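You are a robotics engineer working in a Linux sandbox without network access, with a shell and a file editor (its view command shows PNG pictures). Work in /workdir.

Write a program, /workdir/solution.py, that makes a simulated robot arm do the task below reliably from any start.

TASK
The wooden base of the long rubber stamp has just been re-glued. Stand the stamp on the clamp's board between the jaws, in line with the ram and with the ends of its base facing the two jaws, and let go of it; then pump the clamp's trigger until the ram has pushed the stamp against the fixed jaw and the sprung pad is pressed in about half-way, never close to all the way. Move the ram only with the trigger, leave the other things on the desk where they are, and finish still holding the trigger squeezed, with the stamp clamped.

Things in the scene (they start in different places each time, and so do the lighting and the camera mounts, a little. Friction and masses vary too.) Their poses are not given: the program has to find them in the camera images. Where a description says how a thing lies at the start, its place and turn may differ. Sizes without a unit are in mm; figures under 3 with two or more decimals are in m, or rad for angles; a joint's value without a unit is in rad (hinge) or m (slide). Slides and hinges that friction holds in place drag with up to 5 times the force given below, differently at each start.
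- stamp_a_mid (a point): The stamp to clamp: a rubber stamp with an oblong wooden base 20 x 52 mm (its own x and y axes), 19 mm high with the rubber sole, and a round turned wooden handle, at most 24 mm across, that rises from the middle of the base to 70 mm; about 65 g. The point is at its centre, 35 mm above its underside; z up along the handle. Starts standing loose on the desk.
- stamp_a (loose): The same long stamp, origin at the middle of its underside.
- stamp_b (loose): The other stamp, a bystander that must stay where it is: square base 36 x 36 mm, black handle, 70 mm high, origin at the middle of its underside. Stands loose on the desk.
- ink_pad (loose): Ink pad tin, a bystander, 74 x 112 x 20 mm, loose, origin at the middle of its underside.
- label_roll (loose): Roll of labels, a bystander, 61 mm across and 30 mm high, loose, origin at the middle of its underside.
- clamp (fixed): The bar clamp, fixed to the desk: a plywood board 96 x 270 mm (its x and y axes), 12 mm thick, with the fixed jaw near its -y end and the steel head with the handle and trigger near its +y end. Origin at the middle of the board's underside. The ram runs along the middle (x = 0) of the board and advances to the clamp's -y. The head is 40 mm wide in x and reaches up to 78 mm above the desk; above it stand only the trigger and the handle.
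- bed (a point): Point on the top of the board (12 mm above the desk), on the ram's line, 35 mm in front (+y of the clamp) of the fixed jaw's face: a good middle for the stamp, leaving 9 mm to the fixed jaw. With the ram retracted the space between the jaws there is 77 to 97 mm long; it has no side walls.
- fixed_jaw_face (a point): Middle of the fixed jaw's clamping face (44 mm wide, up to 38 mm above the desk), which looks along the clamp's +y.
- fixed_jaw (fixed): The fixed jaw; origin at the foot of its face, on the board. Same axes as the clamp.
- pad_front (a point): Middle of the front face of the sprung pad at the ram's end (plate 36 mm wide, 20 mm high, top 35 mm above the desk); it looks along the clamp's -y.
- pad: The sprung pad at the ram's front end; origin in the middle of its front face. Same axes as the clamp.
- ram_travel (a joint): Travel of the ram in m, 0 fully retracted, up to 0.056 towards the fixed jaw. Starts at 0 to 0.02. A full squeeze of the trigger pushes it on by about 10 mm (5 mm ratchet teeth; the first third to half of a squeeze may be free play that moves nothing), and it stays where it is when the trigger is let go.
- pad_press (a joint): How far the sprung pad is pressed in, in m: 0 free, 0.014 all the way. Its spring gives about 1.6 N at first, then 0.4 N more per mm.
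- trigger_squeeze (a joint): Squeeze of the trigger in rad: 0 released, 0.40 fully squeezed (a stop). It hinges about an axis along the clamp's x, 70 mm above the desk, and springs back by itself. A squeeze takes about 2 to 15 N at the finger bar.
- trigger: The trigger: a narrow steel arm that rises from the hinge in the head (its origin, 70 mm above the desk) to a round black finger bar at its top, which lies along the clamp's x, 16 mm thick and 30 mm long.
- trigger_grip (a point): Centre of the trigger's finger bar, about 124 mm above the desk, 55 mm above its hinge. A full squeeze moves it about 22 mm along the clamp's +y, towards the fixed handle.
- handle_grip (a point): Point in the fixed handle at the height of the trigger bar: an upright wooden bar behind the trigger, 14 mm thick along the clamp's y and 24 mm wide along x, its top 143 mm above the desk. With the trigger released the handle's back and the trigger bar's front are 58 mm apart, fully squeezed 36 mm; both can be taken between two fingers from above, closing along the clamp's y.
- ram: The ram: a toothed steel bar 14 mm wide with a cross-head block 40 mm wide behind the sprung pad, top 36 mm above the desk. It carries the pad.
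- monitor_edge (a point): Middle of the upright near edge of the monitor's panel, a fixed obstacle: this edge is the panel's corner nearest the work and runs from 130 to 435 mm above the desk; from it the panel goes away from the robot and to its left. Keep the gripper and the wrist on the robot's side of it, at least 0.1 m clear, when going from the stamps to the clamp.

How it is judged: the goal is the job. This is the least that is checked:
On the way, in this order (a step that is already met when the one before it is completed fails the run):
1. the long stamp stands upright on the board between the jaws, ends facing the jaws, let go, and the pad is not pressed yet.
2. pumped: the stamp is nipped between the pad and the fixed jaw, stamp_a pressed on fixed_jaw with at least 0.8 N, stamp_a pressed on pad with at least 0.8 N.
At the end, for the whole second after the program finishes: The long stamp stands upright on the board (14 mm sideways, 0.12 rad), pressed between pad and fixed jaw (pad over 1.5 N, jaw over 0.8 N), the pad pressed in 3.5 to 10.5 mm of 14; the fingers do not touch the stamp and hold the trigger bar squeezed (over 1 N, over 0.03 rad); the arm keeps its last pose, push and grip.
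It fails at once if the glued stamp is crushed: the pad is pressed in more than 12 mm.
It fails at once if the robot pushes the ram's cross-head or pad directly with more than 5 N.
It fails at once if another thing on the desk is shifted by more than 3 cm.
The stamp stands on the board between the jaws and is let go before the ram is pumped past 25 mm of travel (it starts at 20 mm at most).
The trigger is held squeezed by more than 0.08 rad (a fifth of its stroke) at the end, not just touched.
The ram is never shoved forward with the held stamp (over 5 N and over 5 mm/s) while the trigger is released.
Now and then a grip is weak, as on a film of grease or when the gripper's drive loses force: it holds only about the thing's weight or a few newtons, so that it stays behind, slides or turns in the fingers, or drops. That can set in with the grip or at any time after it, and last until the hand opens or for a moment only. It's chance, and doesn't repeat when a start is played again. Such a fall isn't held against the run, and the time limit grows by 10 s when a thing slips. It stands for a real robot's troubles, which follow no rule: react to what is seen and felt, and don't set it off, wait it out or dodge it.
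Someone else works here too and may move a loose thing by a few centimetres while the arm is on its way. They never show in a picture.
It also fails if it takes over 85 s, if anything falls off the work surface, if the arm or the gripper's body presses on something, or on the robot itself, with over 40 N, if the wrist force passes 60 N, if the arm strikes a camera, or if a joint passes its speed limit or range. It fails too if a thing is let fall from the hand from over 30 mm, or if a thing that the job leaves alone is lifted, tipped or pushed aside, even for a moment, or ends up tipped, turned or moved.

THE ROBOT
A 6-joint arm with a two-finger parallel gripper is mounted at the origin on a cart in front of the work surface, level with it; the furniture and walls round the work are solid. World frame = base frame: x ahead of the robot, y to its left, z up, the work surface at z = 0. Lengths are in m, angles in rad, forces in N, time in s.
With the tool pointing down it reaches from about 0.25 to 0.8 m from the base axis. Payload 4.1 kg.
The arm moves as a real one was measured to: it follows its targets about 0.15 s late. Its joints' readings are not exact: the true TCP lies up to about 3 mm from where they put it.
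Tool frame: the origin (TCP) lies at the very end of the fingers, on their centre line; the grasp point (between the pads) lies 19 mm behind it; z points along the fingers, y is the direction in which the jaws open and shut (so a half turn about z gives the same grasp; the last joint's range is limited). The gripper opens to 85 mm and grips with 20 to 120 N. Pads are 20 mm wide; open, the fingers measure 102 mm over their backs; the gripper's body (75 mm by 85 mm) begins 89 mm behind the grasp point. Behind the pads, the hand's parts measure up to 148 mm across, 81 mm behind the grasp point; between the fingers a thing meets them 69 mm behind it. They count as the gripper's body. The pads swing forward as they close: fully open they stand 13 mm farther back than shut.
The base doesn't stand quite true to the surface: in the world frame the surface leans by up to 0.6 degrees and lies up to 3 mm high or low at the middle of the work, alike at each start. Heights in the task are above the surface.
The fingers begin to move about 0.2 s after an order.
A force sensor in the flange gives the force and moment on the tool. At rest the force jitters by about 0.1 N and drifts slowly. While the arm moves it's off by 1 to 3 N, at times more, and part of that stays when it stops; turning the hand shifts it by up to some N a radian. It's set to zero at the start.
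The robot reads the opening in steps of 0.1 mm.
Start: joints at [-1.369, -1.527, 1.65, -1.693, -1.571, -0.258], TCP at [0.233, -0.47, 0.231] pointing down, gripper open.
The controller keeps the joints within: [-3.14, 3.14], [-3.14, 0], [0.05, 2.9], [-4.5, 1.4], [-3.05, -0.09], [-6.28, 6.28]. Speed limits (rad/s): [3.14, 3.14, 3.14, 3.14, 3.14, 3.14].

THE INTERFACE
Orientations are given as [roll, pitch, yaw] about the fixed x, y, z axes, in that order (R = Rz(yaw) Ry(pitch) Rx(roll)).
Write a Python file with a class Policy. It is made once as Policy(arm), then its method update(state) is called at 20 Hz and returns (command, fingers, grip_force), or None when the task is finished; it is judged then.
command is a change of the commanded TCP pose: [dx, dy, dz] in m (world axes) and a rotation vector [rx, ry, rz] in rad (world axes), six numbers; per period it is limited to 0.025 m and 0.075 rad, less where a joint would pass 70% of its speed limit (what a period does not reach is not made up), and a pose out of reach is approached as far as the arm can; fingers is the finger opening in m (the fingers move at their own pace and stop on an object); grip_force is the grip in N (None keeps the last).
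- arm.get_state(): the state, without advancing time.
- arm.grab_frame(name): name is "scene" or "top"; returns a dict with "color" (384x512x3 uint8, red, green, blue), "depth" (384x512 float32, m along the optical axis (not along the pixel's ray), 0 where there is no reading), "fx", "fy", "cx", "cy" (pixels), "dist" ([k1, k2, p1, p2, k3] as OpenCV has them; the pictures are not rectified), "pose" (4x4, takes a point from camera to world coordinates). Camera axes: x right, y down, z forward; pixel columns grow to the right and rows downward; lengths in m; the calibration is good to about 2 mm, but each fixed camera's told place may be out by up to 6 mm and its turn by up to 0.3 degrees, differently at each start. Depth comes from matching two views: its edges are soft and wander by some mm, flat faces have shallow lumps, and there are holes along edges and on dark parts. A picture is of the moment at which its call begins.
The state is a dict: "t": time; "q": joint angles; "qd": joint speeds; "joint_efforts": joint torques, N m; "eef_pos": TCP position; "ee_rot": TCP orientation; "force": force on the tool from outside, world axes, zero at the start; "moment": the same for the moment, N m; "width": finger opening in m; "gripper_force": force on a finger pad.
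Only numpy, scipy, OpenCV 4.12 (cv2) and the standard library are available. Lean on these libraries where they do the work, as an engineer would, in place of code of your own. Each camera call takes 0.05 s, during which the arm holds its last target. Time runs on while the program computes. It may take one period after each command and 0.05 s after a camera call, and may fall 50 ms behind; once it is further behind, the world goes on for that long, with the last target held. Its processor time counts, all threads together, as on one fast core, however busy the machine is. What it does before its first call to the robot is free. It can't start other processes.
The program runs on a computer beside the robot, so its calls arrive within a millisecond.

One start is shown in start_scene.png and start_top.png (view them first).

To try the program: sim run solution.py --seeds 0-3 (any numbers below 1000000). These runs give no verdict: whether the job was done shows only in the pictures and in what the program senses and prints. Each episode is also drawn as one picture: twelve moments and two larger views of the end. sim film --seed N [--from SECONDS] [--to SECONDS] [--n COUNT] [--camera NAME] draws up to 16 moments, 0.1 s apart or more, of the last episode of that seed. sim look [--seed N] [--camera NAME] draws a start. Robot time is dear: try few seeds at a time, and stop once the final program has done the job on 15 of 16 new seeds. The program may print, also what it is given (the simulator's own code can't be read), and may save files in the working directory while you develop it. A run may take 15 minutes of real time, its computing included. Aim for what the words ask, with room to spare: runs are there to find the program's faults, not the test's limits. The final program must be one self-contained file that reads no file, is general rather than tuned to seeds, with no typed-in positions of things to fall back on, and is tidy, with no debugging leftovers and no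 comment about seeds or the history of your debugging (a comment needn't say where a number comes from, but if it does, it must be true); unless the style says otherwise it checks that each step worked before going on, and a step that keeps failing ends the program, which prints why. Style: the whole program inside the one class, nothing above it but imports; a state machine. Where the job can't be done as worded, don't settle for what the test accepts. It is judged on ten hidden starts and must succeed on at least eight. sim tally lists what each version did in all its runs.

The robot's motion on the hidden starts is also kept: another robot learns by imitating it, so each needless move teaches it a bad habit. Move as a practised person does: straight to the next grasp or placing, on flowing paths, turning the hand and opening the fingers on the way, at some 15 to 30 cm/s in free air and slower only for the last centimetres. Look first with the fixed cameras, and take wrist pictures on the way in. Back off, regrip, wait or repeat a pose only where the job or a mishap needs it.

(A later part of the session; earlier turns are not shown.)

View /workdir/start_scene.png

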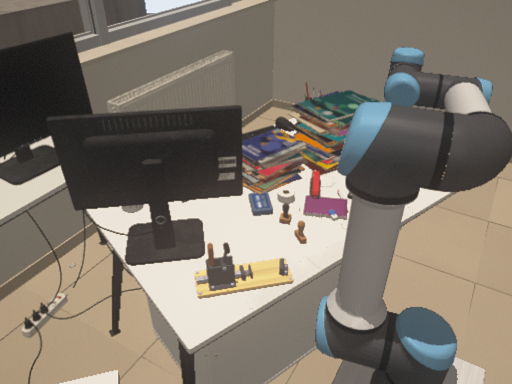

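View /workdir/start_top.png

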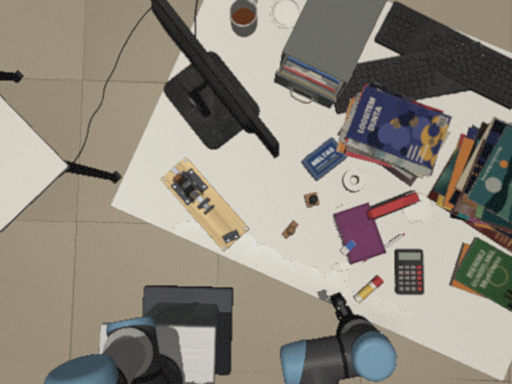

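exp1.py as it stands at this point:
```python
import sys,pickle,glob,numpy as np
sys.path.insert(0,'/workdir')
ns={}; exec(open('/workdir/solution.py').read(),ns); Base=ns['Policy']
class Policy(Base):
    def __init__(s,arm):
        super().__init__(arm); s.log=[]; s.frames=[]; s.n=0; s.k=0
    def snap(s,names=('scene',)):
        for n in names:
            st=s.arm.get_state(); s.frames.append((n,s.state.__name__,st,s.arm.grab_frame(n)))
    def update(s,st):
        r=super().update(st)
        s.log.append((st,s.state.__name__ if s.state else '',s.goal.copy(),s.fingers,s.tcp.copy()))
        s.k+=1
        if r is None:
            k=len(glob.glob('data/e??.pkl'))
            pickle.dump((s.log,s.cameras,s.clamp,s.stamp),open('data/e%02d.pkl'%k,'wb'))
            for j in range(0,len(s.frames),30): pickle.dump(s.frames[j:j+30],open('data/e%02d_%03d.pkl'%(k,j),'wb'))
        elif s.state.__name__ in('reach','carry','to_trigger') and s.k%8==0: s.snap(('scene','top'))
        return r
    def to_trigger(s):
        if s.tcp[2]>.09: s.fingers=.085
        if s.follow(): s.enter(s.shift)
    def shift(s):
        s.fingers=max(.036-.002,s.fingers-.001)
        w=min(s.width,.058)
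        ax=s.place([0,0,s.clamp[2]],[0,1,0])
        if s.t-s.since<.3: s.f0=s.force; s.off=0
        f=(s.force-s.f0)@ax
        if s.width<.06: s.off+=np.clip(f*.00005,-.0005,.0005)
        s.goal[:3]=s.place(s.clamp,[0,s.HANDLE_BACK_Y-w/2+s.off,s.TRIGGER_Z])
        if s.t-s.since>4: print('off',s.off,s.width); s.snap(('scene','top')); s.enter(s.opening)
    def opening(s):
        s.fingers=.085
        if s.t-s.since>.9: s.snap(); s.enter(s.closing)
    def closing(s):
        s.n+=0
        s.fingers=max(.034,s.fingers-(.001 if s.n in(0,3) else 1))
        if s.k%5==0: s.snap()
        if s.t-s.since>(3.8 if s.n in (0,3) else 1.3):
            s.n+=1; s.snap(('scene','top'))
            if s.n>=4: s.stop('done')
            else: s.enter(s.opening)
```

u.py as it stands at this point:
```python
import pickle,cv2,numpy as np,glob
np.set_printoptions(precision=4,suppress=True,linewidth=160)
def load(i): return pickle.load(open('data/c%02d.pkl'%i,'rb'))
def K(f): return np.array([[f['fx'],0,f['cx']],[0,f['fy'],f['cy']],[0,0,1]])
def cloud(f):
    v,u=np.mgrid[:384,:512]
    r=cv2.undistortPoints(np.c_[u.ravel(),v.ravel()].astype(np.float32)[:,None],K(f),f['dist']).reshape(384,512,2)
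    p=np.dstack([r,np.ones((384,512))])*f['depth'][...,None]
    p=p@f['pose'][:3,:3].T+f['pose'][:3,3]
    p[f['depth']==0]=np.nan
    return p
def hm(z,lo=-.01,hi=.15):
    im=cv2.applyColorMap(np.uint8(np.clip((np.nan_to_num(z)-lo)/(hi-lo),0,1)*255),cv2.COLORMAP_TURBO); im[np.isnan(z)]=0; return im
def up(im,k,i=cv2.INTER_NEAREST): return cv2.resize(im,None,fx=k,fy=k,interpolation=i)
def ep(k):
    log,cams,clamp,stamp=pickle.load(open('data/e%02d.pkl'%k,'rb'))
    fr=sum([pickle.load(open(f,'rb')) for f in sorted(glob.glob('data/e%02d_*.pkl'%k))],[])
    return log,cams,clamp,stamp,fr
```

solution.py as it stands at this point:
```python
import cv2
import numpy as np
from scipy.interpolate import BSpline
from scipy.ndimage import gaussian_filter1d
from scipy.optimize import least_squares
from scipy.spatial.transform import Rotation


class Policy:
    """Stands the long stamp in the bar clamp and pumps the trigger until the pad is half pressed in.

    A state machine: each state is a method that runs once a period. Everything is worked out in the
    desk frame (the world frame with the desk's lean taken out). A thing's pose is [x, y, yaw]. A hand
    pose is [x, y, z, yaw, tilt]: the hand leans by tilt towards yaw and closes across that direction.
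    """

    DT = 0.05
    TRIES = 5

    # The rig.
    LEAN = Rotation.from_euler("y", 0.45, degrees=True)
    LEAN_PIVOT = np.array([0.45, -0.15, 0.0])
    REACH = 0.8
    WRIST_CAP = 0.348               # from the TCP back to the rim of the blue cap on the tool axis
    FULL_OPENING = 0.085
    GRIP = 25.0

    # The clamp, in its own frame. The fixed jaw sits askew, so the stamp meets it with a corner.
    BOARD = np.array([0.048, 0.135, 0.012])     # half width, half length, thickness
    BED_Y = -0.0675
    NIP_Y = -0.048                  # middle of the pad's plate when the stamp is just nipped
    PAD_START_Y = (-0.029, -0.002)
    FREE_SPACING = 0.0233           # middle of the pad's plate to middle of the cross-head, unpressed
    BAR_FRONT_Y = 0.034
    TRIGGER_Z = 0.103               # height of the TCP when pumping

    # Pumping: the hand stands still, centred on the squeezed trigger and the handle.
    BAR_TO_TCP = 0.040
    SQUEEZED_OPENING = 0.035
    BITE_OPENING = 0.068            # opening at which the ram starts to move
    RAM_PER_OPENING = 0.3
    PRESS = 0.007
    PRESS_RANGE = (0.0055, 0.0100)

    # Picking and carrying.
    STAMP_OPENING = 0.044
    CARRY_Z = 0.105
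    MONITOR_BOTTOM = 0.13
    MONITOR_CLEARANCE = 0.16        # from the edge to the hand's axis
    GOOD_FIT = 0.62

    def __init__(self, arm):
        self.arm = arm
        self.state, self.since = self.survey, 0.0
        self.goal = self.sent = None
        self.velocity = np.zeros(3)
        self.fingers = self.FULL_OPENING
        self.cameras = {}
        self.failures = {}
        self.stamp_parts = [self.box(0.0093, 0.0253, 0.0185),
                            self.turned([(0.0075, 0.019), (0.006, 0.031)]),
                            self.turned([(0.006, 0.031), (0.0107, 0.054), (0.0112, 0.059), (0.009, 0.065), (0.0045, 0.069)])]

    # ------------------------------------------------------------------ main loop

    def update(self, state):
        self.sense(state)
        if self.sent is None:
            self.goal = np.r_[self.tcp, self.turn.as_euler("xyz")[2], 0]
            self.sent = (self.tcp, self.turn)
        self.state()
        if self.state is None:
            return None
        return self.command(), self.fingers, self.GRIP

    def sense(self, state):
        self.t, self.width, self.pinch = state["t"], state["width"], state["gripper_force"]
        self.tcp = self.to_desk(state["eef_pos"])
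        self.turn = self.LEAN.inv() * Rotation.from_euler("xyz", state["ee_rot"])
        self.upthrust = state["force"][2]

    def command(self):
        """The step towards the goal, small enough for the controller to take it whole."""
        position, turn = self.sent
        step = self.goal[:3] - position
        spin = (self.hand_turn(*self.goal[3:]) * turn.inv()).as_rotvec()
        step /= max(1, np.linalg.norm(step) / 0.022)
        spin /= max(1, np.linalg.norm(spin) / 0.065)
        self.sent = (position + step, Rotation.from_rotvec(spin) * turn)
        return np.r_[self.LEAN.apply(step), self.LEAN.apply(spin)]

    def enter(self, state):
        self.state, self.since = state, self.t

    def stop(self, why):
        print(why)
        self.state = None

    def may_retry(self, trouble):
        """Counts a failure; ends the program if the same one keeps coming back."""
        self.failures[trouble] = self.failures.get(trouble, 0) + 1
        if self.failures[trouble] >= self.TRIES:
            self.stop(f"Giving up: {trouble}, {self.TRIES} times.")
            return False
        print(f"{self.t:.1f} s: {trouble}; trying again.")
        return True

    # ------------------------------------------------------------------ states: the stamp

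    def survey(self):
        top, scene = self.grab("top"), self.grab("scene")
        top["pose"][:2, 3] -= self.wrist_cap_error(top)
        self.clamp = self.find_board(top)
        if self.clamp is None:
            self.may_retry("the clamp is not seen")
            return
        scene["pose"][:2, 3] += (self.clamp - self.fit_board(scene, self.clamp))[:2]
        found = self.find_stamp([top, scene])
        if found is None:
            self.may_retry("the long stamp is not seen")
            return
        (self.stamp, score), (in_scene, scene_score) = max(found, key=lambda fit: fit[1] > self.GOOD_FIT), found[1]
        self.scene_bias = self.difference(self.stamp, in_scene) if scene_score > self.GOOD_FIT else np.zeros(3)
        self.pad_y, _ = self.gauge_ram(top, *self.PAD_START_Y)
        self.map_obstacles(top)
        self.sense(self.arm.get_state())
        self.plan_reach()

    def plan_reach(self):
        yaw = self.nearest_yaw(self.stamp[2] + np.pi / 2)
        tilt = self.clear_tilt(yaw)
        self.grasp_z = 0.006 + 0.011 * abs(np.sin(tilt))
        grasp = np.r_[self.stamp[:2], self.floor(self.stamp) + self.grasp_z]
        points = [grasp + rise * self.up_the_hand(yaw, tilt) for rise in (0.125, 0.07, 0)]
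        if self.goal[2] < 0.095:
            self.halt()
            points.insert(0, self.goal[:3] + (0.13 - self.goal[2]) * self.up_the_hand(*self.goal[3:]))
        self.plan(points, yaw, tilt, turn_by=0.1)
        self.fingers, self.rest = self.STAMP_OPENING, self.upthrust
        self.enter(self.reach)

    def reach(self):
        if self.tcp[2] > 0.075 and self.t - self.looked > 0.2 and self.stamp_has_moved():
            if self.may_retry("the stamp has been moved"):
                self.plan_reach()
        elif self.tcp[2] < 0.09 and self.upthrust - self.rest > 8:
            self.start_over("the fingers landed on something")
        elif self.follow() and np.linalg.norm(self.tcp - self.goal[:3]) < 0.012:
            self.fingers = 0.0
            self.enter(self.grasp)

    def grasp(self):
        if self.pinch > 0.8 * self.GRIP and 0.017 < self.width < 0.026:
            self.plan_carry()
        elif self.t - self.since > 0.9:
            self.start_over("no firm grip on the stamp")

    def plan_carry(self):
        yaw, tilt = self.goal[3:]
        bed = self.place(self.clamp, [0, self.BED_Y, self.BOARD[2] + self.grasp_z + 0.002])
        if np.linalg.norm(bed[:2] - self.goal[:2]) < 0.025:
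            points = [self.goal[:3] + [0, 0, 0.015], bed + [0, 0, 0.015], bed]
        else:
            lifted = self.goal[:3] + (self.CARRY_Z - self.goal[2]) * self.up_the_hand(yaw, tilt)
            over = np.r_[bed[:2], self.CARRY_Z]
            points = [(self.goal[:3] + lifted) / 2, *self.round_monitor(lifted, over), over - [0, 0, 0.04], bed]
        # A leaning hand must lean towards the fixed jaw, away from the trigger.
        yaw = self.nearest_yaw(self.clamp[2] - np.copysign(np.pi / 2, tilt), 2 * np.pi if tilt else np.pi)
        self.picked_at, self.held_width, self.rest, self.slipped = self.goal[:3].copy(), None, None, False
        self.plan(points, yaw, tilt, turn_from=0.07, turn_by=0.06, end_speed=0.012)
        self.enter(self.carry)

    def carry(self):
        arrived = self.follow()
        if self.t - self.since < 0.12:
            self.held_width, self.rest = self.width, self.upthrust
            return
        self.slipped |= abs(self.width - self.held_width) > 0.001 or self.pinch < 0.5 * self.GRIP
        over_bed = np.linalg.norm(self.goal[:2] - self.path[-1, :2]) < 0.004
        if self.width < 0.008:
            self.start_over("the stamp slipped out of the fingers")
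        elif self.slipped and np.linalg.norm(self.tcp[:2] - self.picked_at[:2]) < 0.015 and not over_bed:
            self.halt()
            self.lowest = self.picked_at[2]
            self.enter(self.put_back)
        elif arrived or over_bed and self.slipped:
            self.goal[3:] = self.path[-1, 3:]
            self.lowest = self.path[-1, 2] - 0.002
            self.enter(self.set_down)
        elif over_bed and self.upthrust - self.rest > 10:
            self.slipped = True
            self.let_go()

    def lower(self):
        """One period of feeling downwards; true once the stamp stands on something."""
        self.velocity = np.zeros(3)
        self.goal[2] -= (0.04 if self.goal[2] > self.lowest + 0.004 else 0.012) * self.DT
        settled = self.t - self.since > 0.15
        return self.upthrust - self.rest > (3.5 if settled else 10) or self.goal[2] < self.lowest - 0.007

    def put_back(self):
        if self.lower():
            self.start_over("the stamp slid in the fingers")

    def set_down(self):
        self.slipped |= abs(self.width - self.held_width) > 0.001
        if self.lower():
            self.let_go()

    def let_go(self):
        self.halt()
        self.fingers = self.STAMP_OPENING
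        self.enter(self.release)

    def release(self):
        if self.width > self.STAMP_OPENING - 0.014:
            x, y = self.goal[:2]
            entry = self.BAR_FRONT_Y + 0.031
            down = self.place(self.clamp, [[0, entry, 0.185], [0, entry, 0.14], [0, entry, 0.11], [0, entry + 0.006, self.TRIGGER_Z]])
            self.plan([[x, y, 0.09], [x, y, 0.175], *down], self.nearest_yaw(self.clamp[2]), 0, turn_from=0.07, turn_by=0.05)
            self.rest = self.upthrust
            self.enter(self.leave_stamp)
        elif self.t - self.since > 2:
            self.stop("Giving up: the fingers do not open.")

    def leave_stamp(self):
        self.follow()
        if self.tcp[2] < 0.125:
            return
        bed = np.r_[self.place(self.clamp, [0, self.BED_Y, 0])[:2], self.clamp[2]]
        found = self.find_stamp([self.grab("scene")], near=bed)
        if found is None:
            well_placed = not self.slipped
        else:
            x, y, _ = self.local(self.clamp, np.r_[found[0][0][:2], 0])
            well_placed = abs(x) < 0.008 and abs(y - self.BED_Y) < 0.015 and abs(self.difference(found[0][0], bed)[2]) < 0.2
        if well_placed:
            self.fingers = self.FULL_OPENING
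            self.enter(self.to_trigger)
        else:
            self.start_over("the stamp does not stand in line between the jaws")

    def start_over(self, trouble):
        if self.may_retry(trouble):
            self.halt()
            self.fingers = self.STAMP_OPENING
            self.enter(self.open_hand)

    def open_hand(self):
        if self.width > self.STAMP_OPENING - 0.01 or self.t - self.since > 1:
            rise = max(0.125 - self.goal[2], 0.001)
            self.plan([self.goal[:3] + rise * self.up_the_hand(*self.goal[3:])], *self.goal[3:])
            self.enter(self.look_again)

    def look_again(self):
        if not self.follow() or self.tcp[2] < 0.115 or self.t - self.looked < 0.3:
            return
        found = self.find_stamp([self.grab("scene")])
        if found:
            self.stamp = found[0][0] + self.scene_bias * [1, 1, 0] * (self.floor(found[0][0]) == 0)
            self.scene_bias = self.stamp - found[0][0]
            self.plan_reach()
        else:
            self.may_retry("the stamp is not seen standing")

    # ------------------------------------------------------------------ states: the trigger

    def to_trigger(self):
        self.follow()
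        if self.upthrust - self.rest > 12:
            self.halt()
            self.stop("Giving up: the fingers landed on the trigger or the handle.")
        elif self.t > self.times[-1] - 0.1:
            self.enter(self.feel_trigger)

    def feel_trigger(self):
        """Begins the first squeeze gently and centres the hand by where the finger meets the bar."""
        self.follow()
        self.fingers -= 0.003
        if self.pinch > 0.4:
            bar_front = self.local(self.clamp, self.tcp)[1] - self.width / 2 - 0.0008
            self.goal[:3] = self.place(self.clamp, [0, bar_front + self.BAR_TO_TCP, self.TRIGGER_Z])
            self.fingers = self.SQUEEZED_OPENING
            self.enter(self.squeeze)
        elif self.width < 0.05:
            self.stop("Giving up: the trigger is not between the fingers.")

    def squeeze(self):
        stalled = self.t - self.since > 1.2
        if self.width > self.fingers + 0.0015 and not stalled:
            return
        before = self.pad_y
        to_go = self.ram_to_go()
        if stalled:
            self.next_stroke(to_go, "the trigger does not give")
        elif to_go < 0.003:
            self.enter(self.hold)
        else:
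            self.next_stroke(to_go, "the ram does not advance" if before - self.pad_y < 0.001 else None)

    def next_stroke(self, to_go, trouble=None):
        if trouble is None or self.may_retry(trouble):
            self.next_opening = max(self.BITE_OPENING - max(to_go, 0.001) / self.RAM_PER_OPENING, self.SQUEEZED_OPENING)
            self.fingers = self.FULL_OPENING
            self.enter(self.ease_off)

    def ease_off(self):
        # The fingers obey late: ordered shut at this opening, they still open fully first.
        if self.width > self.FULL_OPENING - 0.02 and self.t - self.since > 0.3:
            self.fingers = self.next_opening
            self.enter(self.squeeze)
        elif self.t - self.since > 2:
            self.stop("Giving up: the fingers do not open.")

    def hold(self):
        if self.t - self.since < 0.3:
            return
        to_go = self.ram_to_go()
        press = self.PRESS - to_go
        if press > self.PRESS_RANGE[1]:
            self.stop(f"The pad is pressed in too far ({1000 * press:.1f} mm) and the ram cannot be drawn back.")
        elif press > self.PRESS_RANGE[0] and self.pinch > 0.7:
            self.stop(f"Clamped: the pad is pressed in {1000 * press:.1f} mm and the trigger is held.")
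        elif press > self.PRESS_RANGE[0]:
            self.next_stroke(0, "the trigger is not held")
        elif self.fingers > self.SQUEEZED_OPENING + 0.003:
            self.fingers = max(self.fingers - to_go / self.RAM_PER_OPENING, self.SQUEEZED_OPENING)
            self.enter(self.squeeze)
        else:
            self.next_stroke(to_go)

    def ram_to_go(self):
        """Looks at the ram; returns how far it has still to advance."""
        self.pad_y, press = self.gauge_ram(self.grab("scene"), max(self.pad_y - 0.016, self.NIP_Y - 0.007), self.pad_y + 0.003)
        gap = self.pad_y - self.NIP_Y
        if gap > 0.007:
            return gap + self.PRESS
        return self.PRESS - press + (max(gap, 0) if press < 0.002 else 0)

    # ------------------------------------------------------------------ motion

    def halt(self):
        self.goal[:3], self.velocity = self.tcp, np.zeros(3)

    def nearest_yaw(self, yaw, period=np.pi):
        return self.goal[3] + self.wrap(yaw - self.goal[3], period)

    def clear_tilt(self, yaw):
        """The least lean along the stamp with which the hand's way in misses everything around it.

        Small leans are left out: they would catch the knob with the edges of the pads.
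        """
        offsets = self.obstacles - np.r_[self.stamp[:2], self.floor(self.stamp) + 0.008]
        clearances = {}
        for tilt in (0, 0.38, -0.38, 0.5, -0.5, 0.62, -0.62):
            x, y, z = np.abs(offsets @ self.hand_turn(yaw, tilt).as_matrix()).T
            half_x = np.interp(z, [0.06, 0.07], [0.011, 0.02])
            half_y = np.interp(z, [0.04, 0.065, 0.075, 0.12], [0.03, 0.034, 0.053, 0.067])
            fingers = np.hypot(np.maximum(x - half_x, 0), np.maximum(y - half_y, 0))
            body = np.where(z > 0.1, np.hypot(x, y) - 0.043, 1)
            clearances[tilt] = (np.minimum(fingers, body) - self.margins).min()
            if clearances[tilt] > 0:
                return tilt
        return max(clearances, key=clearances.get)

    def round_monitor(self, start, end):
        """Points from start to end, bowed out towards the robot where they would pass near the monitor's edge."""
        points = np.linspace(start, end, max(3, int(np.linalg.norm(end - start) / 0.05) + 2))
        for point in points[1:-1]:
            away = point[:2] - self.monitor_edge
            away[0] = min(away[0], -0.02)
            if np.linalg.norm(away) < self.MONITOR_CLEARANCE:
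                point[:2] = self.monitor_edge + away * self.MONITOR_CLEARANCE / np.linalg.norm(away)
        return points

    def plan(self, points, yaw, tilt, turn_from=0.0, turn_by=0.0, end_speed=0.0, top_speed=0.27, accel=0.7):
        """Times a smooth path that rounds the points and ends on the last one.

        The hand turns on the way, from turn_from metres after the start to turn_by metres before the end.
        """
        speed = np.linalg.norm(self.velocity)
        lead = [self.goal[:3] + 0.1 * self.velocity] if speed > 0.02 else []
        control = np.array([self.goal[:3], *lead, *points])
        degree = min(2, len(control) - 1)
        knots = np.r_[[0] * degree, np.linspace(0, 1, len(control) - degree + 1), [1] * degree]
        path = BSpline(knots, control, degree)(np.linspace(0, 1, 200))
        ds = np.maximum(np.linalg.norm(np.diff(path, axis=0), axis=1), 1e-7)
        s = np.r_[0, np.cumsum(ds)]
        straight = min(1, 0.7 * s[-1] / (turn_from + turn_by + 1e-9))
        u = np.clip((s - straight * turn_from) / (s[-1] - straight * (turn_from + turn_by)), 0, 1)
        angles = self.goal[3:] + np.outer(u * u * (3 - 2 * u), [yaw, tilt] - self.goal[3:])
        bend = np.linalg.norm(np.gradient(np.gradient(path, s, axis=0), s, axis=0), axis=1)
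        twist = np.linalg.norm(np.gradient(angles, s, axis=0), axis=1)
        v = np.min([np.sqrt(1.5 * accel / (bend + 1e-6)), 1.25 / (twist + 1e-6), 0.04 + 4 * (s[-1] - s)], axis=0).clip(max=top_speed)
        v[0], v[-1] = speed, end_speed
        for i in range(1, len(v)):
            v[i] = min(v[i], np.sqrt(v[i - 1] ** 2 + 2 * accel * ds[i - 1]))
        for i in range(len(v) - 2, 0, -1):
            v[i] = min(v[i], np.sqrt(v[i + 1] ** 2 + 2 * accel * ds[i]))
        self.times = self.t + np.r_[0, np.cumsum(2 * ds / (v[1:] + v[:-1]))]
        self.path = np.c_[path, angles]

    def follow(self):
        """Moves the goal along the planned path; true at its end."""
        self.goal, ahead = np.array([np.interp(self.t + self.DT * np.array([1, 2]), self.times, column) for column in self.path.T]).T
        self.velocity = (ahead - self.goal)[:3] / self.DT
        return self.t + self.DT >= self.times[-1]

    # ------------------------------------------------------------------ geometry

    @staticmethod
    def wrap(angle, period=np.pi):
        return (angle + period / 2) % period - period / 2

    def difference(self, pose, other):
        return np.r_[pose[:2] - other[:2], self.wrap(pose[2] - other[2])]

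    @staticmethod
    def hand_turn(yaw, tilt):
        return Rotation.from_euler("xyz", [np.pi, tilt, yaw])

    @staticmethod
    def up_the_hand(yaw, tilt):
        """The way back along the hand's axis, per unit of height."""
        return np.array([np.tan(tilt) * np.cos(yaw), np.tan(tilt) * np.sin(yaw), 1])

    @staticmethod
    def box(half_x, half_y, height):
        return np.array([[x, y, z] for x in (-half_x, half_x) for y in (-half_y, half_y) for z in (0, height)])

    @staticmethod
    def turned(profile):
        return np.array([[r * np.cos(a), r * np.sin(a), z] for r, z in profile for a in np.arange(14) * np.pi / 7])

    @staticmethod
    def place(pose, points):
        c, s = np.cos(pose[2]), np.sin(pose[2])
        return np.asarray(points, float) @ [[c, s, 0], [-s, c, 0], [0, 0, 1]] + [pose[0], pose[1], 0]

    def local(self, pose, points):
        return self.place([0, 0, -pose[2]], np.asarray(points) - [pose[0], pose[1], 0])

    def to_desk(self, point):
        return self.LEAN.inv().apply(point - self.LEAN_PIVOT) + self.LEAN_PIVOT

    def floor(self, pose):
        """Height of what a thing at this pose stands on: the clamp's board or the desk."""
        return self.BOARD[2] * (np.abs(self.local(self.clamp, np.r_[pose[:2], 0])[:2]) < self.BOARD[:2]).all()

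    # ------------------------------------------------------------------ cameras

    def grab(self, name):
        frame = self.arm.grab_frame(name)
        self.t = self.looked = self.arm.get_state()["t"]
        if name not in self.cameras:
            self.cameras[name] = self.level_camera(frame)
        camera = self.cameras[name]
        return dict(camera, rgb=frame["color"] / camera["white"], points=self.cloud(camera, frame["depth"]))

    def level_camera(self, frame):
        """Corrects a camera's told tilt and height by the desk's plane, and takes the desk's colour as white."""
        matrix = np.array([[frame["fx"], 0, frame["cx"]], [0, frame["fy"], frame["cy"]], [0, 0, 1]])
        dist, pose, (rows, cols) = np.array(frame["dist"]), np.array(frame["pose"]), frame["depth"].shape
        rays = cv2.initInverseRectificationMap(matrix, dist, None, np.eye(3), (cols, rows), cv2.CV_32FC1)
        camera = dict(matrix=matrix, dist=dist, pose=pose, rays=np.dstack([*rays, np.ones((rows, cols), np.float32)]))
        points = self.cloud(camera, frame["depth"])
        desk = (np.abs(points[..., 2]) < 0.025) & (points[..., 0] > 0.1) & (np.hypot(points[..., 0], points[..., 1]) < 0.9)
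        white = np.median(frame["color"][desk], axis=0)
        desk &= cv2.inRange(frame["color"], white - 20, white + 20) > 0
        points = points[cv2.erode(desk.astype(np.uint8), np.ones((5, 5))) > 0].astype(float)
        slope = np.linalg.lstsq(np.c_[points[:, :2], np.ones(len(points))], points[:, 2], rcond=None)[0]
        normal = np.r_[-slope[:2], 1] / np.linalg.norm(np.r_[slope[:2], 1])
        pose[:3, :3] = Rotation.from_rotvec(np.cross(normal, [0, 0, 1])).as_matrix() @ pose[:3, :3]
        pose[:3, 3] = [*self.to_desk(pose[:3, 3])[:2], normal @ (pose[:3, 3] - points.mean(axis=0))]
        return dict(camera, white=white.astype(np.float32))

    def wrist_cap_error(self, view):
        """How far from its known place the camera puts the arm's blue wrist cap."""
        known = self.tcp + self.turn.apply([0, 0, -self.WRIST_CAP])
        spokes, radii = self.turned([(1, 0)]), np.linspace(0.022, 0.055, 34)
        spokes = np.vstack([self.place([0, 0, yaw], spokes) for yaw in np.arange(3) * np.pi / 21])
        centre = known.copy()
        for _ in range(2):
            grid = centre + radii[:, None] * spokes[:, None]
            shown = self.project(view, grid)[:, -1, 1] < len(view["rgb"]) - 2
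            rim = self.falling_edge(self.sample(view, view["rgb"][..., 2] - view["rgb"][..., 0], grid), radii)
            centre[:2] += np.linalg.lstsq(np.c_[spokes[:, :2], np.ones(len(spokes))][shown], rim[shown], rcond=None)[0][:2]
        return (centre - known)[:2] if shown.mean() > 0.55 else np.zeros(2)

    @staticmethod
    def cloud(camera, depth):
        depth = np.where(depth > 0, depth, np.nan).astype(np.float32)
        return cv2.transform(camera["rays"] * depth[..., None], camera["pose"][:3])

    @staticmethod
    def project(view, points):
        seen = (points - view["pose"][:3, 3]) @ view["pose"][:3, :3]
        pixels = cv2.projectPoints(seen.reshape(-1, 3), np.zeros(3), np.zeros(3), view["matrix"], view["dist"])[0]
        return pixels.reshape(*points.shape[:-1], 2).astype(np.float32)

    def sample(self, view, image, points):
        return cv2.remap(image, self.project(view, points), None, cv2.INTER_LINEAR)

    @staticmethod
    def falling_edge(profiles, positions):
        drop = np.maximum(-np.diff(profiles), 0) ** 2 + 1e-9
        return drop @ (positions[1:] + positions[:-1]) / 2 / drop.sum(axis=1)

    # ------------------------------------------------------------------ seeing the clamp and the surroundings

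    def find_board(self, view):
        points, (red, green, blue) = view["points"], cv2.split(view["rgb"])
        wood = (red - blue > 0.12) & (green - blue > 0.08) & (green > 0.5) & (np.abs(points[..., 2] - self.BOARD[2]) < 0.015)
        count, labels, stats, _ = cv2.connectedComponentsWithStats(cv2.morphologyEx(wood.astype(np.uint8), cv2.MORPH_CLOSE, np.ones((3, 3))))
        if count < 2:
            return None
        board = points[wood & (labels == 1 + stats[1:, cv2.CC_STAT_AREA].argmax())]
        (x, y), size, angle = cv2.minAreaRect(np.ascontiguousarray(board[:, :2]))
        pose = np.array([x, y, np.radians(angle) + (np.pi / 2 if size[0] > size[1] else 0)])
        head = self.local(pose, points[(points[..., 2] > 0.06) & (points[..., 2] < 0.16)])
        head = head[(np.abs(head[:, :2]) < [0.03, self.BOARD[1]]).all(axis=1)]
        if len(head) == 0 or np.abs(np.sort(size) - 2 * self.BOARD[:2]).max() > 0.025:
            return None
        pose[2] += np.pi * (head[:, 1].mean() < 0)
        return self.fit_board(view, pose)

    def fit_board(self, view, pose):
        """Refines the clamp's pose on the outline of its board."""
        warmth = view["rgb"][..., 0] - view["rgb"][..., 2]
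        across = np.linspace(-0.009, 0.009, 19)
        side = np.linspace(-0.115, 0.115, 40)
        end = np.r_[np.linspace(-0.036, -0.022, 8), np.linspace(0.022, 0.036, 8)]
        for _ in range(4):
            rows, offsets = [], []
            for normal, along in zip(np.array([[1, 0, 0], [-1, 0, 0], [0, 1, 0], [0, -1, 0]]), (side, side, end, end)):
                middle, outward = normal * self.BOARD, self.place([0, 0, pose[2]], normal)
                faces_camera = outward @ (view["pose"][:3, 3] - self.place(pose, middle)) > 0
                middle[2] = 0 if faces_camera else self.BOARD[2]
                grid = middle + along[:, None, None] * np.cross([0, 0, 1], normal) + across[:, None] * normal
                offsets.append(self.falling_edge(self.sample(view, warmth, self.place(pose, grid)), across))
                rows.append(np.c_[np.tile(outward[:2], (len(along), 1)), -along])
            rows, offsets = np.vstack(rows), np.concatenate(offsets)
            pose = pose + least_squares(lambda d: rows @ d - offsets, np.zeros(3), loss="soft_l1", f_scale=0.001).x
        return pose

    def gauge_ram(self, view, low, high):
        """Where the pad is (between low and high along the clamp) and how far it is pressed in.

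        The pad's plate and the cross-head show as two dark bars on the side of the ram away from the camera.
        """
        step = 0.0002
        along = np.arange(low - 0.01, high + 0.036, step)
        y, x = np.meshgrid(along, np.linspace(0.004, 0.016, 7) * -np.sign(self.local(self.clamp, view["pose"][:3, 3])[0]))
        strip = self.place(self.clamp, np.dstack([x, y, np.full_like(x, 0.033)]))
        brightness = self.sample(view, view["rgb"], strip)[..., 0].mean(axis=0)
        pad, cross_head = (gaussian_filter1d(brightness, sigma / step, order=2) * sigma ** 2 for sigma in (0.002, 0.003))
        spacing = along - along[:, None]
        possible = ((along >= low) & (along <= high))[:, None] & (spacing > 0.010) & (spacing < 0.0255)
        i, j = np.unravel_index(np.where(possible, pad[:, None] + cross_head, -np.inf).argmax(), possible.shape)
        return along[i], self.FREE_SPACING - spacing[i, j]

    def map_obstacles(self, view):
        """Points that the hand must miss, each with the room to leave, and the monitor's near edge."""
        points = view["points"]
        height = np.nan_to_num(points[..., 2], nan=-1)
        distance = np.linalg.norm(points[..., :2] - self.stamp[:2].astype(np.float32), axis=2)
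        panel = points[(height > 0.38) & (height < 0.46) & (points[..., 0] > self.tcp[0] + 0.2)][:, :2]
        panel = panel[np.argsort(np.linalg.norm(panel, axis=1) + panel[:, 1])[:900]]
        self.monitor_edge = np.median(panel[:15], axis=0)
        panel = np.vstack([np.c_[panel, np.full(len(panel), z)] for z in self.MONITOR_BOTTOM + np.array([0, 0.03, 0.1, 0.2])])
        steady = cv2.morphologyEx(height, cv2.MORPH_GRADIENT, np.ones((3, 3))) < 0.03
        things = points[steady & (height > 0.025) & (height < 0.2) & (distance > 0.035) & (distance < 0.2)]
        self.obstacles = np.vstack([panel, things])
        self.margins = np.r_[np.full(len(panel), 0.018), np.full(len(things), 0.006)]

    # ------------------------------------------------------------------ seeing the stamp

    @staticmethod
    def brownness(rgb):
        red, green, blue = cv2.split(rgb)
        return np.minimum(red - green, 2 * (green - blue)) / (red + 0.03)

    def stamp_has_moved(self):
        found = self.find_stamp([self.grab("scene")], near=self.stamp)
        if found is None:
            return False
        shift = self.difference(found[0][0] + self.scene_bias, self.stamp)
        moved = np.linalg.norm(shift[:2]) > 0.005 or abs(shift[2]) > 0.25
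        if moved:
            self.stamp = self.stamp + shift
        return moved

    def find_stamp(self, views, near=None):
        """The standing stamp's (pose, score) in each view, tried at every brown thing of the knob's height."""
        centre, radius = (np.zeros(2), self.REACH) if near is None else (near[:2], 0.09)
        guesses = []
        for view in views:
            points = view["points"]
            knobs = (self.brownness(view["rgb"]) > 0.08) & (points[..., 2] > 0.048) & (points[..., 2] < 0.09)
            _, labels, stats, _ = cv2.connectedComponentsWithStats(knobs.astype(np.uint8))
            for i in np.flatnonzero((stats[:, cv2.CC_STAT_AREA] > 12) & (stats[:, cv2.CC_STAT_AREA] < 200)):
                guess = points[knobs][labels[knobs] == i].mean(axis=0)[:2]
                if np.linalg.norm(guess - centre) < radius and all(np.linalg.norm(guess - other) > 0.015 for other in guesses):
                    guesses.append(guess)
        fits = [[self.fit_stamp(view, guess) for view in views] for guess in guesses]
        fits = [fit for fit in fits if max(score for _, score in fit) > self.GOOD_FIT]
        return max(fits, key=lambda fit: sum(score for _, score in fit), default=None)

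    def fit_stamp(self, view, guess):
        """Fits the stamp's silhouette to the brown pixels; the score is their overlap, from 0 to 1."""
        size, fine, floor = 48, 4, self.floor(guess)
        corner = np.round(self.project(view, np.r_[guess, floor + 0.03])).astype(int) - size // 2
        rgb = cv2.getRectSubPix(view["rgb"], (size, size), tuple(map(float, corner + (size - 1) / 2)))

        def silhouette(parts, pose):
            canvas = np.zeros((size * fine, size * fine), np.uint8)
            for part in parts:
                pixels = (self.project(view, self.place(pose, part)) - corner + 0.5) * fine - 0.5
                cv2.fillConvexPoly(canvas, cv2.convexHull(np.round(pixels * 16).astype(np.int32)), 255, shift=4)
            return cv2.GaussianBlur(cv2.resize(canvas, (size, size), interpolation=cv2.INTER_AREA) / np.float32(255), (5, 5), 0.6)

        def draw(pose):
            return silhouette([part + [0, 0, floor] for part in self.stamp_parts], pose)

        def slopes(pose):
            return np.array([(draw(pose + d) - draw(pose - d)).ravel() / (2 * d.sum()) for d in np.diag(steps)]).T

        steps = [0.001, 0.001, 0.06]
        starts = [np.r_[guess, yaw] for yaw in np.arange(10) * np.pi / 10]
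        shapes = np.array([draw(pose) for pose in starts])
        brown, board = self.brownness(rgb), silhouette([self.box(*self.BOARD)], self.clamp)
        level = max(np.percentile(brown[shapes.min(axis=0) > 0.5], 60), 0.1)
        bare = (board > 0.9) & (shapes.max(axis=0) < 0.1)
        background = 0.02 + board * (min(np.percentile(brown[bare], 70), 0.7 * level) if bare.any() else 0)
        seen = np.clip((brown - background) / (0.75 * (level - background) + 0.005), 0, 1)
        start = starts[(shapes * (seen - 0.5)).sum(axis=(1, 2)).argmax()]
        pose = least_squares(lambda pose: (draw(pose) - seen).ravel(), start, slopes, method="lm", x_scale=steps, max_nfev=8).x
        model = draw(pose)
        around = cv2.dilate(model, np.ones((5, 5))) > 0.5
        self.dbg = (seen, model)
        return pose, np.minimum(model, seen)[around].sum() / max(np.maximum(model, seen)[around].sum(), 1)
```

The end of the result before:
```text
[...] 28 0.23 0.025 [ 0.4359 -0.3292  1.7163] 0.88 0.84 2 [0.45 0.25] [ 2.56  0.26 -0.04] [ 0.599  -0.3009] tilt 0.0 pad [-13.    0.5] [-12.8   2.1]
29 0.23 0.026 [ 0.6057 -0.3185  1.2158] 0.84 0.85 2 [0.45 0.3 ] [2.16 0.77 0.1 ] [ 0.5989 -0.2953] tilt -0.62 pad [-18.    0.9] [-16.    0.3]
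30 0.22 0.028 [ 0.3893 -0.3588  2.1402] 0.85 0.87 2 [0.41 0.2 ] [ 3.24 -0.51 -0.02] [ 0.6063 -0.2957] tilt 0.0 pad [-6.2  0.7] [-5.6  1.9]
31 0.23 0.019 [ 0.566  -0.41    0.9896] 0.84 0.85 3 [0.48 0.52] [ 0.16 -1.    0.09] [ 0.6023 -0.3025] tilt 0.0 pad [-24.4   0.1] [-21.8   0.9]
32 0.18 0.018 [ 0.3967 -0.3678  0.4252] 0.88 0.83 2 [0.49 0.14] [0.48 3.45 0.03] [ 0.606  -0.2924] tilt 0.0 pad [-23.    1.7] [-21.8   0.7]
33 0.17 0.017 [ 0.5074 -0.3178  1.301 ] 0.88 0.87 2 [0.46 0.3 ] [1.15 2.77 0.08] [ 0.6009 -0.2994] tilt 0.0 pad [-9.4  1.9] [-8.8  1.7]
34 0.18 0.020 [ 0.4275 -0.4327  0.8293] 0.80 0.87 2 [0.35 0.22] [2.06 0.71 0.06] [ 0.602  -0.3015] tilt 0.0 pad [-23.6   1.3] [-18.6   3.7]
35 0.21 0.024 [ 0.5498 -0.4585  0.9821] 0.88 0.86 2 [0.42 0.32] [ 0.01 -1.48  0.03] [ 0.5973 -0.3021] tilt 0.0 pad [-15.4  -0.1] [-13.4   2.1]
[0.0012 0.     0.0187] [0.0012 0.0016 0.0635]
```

```bash
cd /workdir; python3 - <<'E'
s=open('solution.py').read()
s=s.replace("""        y, x = np.meshgrid(along, np.linspace(0.004, 0.016, 7) * -np.sign(self.local(self.clamp, view["pose"][:3, 3])[0]))
        strip = self.place(self.clamp, np.dstack([x, y, np.full_like(x, 0.033)]))
""","""        eye = self.local(self.clamp, view["pose"][:3, 3]) - [0, low, 0.035]
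        y, x = np.meshgrid(along, np.linspace(0.007, 0.016, 7))
        flank = np.minimum((0.019 - x) / abs(eye[0]), 0.02 / eye[2]) * eye[1]      # apparent width of a bar's upright face
        strip = self.place(self.clamp, np.dstack([-np.sign(eye[0]) * x, y + flank / 2, np.full_like(x, 0.035)]))
""")
open('solution.py','w').write(s)
E
cat > dev.py <<'E'
import pickle,glob,numpy as np
np.set_printoptions(precision=3,suppress=True)
ns={}; exec(open('/workdir/solution.py').read(),ns); Base=ns['Policy']
class Rec:
    def __init__(s,arm,P): s.arm=arm; s.P=P; s.frames=[]
    def get_state(s): return s.arm.get_state()
    def grab_frame(s,n):
        st=s.arm.get_state(); f=s.arm.grab_frame(n); s.frames.append((n,s.P.state.__name__,st,f)); return f
class Policy(Base):
    def __init__(s,arm):
        super().__init__(Rec(arm,s)); s.log=[]; s.k=len(glob.glob('data/e??.pkl')); s.line=[]; print('episode',s.k)
    def enter(s,st): s.line.append('%s@%.1f'%(st.__name__,s.t)); super().enter(st)
    def gauge_ram(s,*a):
        r=super().gauge_ram(*a); s.line.append('[pad %.1f press %.1f w%.1f p%.1f]'%(r[0]*1e3,r[1]*1e3,s.width*1e3,s.pinch)); return r
    def find_stamp(s,views,near=None):
        r=super().find_stamp(views,near)
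        if s.state.__name__=='leave_stamp': s.line.append('[bed None]' if r is None else '[bed %s %.2f sc%.2f]'%((s.local(s.clamp,np.r_[r[0][0][:2],0])[:2]*1e3).round(1),s.wrap(r[0][0][2]-s.clamp[2]),r[0][1]))
        if s.state.__name__=='reach': s.line.append('.' if r else 'x')
        return r
    def feel_trigger(s):
        super().feel_trigger()
        if s.state==s.squeeze: s.line.append('[y %.1f]'%(s.local(s.clamp,s.goal[:3])[1]*1e3))
    def let_go(s): s.line.append('[dz %.1f w%.1f tilt%.2f]'%((s.tcp[2]-s.grasp_z-.012)*1e3,s.width*1e3,s.goal[4])); super().let_go()
    def update(s,st):
        r=super().update(st)
        s.log.append((st,s.state.__name__ if s.state else '',s.goal.copy(),s.fingers,s.tcp.copy()))
        if r is None or (st['t']>40 and not hasattr(s,'saved')):
            s.saved=1; print(' '.join(s.line)); k=s.k; fr=s.arm.frames
            pickle.dump((s.log,s.cameras,s.clamp,s.stamp),open('data/e%02d.pkl'%k,'wb'))
            for j in range(0,len(fr),30): pickle.dump(fr[j:j+30],open('data/e%02d_%03d.pkl'%(k,j),'wb'))
        return r
E
sim run dev.py --seeds 3,12,29,34
```

```text
seed 3: ran (13.8 s, 0.25 s of it while the program computed)
  peaks (forces smoothed over 0.04 s; joint_speed as a share of its limit): {'wrist_N': 21.4, 'joint_speed': 0.5}; upsets: ['stamp_a was moved 25 mm at 0.8 s']
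  printed:
    episode 1
    1.1 s: the stamp has been moved; trying again.
    Clamped: the pad is pressed in 6.1 mm and the trigger is held.
    [pad -20.0 press 0.9 w85.4 p0.0] reach@0.3 . . . reach@1.1 . . . grasp@2.4 carry@2.8 set_down@5.2 [dz -0.4 w21.9 tilt0.00] release@5.5 leave_stamp@5.8 [bed [ -4.4 -64.4] 0.02 sc0.85] to_trigger@6.7 feel_trigger@8.2 squeeze@8.7 [y 73.5] [pad -30.2 press 0.3 w35.5 p12.2] ease_off@9.1 squeeze@9.6 [pad -41.0 press -0.3 w35.8 p11.2] ease_off@10.2 squeeze@10.6 [pad -47.2 press 3.3 w35.8 p12.6] ease_off@11.2 squeeze@11.7 [pad -47.4 press 5.3 w57.1 p7.0] hold@12.1 [pad -47.4 press 6.1 w55.8 p6.9]
seed 12: ran (14.72 s, 0.23 s of it while the program computed)
  peaks (forces smoothed over 0.04 s; joint_speed as a share of its limit): {'wrist_N': 20.55, 'joint_speed': 0.5}
  printed:
    episode 1
    Clamped: the pad is pressed in 6.1 mm and the trigger is held.
    [pad -23.2 press 0.7 w85.4 p0.0] reach@0.3 . . . . . . . . grasp@2.8 carry@3.2 set_down@6.0 [dz -1.0 w21.9 tilt0.00] release@6.4 leave_stamp@6.7 [bed [ -3.  -67.7] 0.00 sc0.85] to_trigger@7.6 feel_trigger@9.1 squeeze@9.6 [y 75.0] [pad -31.4 press 0.3 w35.4 p14.7] ease_off@10.0 squeeze@10.5 [pad -41.2 press 0.5 w35.8 p10.5] ease_off@11.1 squeeze@11.5 [pad -48.0 press 3.5 w35.8 p11.9] ease_off@12.1 squeeze@12.6 [pad -48.0 press 6.1 w57.4 p6.5] hold@13.0 [pad -48.0 press 6.1 w56.5 p6.9]
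seed 29: ran (18.69 s, 0.19 s of it while the program computed)
  peaks (forces smoothed over 0.04 s; joint_speed as a share of its limit): {'wrist_N': 19.1, 'joint_speed': 0.51}
  printed:
    episode 1
    3.9 s: the stamp slid in the fingers; trying again.
    Clamped: the pad is pressed in 7.3 mm and the trigger is held.
    [pad -5.6 press 1.1 w85.4 p0.0] reach@0.3 . . . . . . . grasp@2.5 carry@2.9 put_back@3.1 open_hand@3.9 look_again@4.2 reach@5.2 . . grasp@6.2 carry@6.6 set_down@8.7 [dz -0.3 w21.9 tilt0.00] release@9.1 leave_stamp@9.4 [bed [ -3.1 -68.8] -0.02 sc0.85] to_trigger@10.3 feel_trigger@11.8 squeeze@12.4 [y 78.0] [pad -16.4 press 0.5 w35.4 p12.5] ease_off@12.8 squeeze@13.2 [pad -26.4 press -0.1 w35.6 p7.7] ease_off@13.8 squeeze@14.3 [pad -36.2 press 0.3 w35.6 p7.8] ease_off@14.9 squeeze@15.3 [pad -46.2 press 0.3 w35.6 p8.0] ease_off@15.9 squeeze@16.4 [pad -48.0 press 7.5 w39.8 p5.0] hold@17.0 [pad -48.0 press 7.3 w39.8 p5.1]
seed 34: ran (14.61 s, 0.26 s of it while the program computed)
  peaks (forces smoothed over 0.04 s; joint_speed as a share of its limit): {'wrist_N': 18.91, 'joint_speed': 0.52}
  printed:
    episode 1
    Clamped: the pad is pressed in 6.5 mm and the trigger is held.
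    [pad -15.2 press 0.1 w85.4 p0.0] reach@0.4 . . . . . . . grasp@2.7 carry@3.1 set_down@5.8 [dz -1.0 w21.9 tilt0.00] release@6.2 leave_stamp@6.5 [bed None] to_trigger@7.4 feel_trigger@8.9 squeeze@9.4 [y 74.9] [pad -25.6 press -0.1 w35.4 p13.9] ease_off@9.8 squeeze@10.3 [pad -35.4 press 0.5 w35.8 p8.3] ease_off@10.9 squeeze@11.3 [pad -45.8 press 0.7 w35.8 p8.3] ease_off@11.9 squeeze@12.4 [pad -47.2 press 6.5 w39.8 p5.1] hold@13.0 [pad -47.0 press 6.5 w39.8 p5.1]
seed 3 drawn, picture: /workdir/pics/film_42_3.png
seed 12 drawn, picture: /workdir/pics/film_42_12.png
seed 29 drawn, picture: /workdir/pics/film_42_29.png
seed 34 drawn, picture: /workdir/pics/film_42_34.png
4 run
```

View /workdir/pics/film_42_29.png

```bash
cd /workdir; cat > lg.py <<'E'
from u import *
import sys
log,cams,clamp,stamp,fr=ep(int(sys.argv[1])); a,b=float(sys.argv[2]),float(sys.argv[3])
print(clamp,stamp,log[-1][0]['t'])
for i,(st,n,g,f,tcp) in enumerate(log):
    if a<=st['t']<=b: print('%.2f %-9s cmd%.1f w%.1f p%.1f'%(st['t'],n,f*1e3,st['width']*1e3,st['gripper_force']),((tcp-g[:3])*1e3).round(1),'z%.1f'%(tcp[2]*1e3),st['force'].round(1))
E
python3 lg.py 1 2.4 4.3; sed -i "s/s.k=len(glob.glob('data\/e??.pkl'))/s.k=int.from_bytes(__import__('os').urandom(2),'big')+100/" dev.py; for s in 13 14 15 28 30 31; do sim look --seed $s --camera top; done
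```

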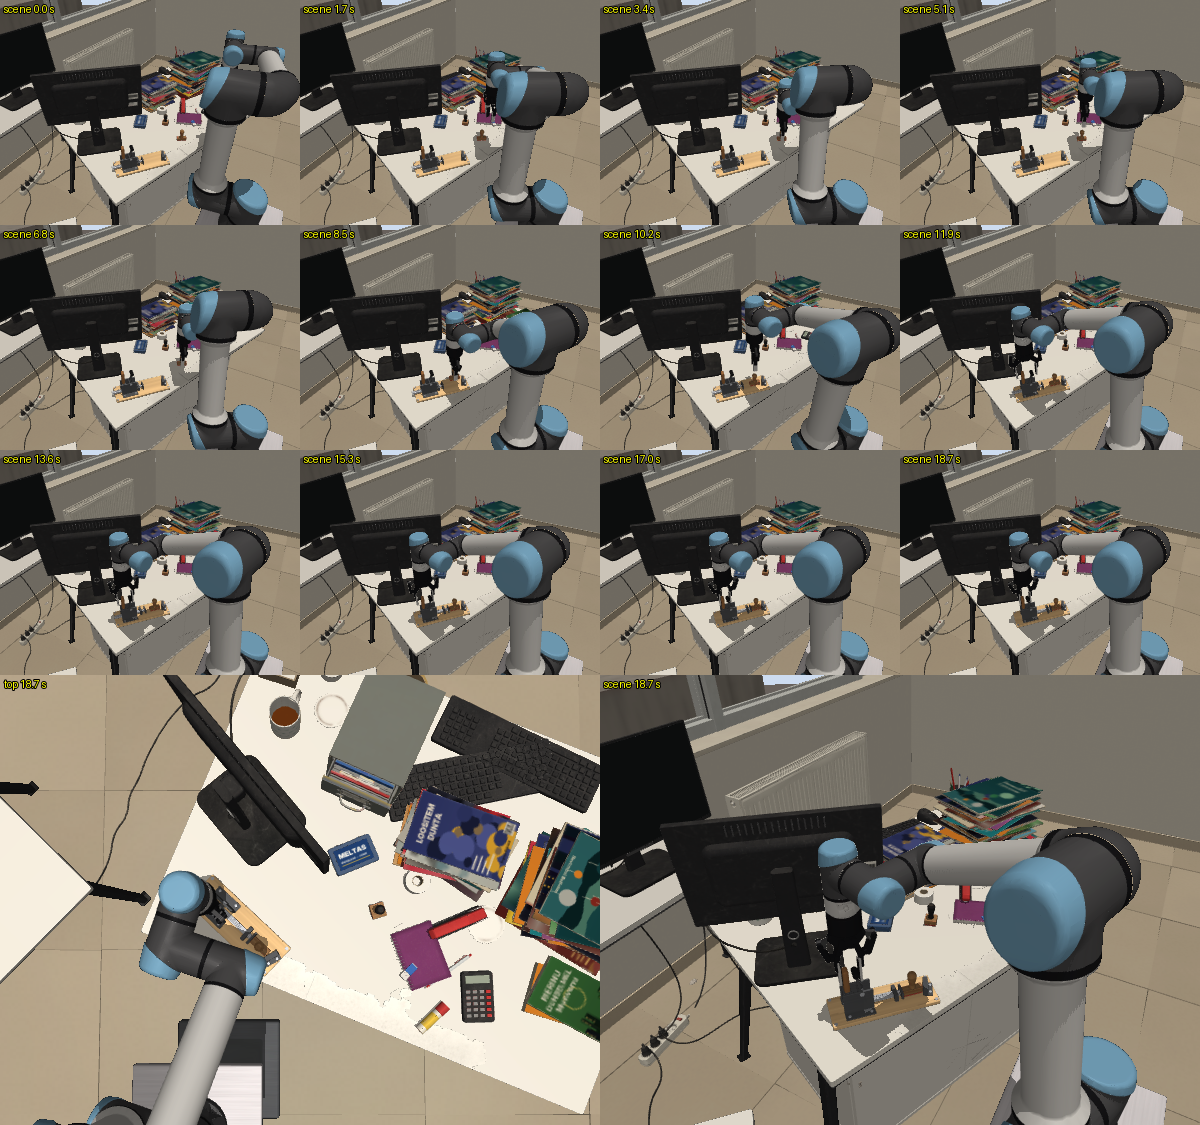

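```text
[ 0.493  -0.0992  5.5348] [ 0.3875 -0.3563  2.151 ] 17.3417
2.44 reach     cmd44.0 w44.0 p0.0 [-0. -0. 17.] z26.0 [-0.4 -6.8 -0.7]
2.49 reach     cmd44.0 w44.0 p0.0 [-0.   0.  13.6] z20.6 [-0.2 -6.6 -0.3]
2.54 grasp     cmd0.0 w44.0 p0.0 [-0.   0.  10.1] z16.1 [-0.1 -6.3  0. ]
2.59 grasp     cmd0.0 w44.0 p0.0 [-0.   0.1  6.5] z12.5 [ 0.1 -7.3  0.6]
2.64 grasp     cmd0.0 w44.0 p0.0 [-0.   0.   3.9] z9.9 [ 0.2 -7.  -0.1]
2.69 grasp     cmd0.0 w44.0 p0.0 [-0.1  0.1  2.1] z8.1 [-0.6 -6.4 -0.3]
2.74 grasp     cmd0.0 w44.0 p0.0 [-0.1  0.1  1.1] z7.1 [-0.4 -6.6 -0.1]
2.79 grasp     cmd0.0 w38.0 p0.0 [-0.   0.1  0.5] z6.5 [-0.4 -7.   0. ]
2.84 grasp     cmd0.0 w30.7 p0.0 [-0.   0.   0.3] z6.3 [-0.5 -6.6  0.2]
2.89 grasp     cmd0.0 w23.1 p1.1 [-0.   0.   0.1] z6.1 [-0.4 -6.5  1. ]
2.94 carry     cmd0.0 w21.9 p24.3 [ 0.1 -0.1  0.2] z6.2 [-0.4 -6.7  2.6]
2.99 carry     cmd0.0 w21.9 p24.3 [ 0.1 -0.1 -3.5] z6.2 [-0.7 -6.7  3.2]
3.04 carry     cmd0.0 w21.9 p24.3 [ 0.1 -0.1 -7.7] z6.2 [-0.7 -6.7  2.2]
3.09 carry     cmd0.0 w21.9 p24.0 [ -0.1   0.1 -13.3] z6.7 [-0.8 -7.2 -1.4]
3.14 put_back  cmd0.0 w22.4 p9.8 [0. 0. 0.] z8.5 [ 0.1 -7.5 -1.8]
3.19 put_back  cmd0.0 w22.9 p3.0 [ 0.  -0.   3.7] z11.7 [-0.6 -6.9 -0.3]
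3.24 put_back  cmd0.0 w22.9 p2.4 [ 0.4 -0.5  5.9] z13.3 [-0.2 -6.5  1.8]
3.29 put_back  cmd0.0 w22.9 p2.4 [ 0.3 -0.4  5.1] z11.8 [-0.5 -6.6 -0.3]
3.34 put_back  cmd0.0 w22.9 p2.4 [ 0.1 -0.1  3.9] z10.0 [-0.1 -6.8 -0.4]
3.39 put_back  cmd0.0 w22.9 p2.4 [ 0.  -0.   3.1] z8.7 [-0.7 -7.   0.2]
3.44 put_back  cmd0.0 w22.9 p2.4 [-0.  -0.   2.7] z7.7 [-0.6 -6.8  0.2]
3.49 put_back  cmd0.0 w22.9 p2.4 [ 0.  -0.   2.5] z6.9 [-0.3 -6.9  0.5]
3.54 put_back  cmd0.0 w22.9 p2.4 [ 0.  -0.   2.4] z6.2 [-0.2 -7.2  0.4]
3.59 put_back  cmd0.0 w22.9 p2.4 [ 0.  -0.   2.4] z5.5 [-0.6 -6.8  0.7]
3.64 put_back  cmd0.0 w22.9 p2.4 [ 0.  -0.   2.4] z4.9 [-0.6 -6.8  0.8]
3.69 put_back  cmd0.0 w22.9 p2.4 [ 0.  -0.   2.4] z4.3 [-0.6 -6.9  0.8]
3.74 put_back  cmd0.0 w22.9 p2.4 [ 0.  -0.   2.4] z3.7 [-0.5 -6.7  1. ]
3.79 put_back  cmd0.0 w22.9 p2.4 [-0.  -0.   2.4] z3.1 [-0.4 -6.9  0.5]
3.84 put_back  cmd0.0 w22.9 p2.4 [ 0.  -0.   2.4] z2.5 [-0.6 -6.7  0.6]
3.89 put_back  cmd0.0 w22.9 p2.4 [ 0.  -0.   2.3] z1.9 [-0.3 -6.9  0.8]
3.94 open_hand cmd44.0 w23.1 p6.9 [0. 0. 0.] z1.3 [-0.5 -6.2  8.5]
3.99 open_hand cmd44.0 w23.3 p6.9 [ 0.3 -0.4 -0.1] z1.2 [-0.7 -6.3 13.5]
4.04 open_hand cmd44.0 w23.4 p4.0 [ 0.4 -0.6 -0.1] z1.2 [ 0.  -7.3  8. ]
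4.09 open_hand cmd44.0 w23.4 p2.0 [ 0.2 -0.4 -0. ] z1.3 [ 0.3 -7.   3.7]
4.14 open_hand cmd44.0 w23.4 p1.2 [ 0.2 -0.2  0. ] z1.3 [-0.3 -7.   2.8]
4.19 open_hand cmd44.0 w29.3 p0.0 [ 0.1 -0.1 -0. ] z1.3 [ 0.1 -7.1  0.2]
4.24 look_again cmd44.0 w36.8 p0.0 [ 0. -0. -0.] z1.3 [-0.  -7.3  0.4]
4.29 look_again cmd44.0 w43.4 p0.0 [ 0.  -0.  -3.5] z1.3 [ 0.1 -7.1  0.5]
picture: /workdir/pics/look_3.png
picture: /workdir/pics/look_4.png
picture: /workdir/pics/look_5.png
picture: /workdir/pics/look_6.png
picture: /workdir/pics/look_7.png
picture: /workdir/pics/look_8.png
```

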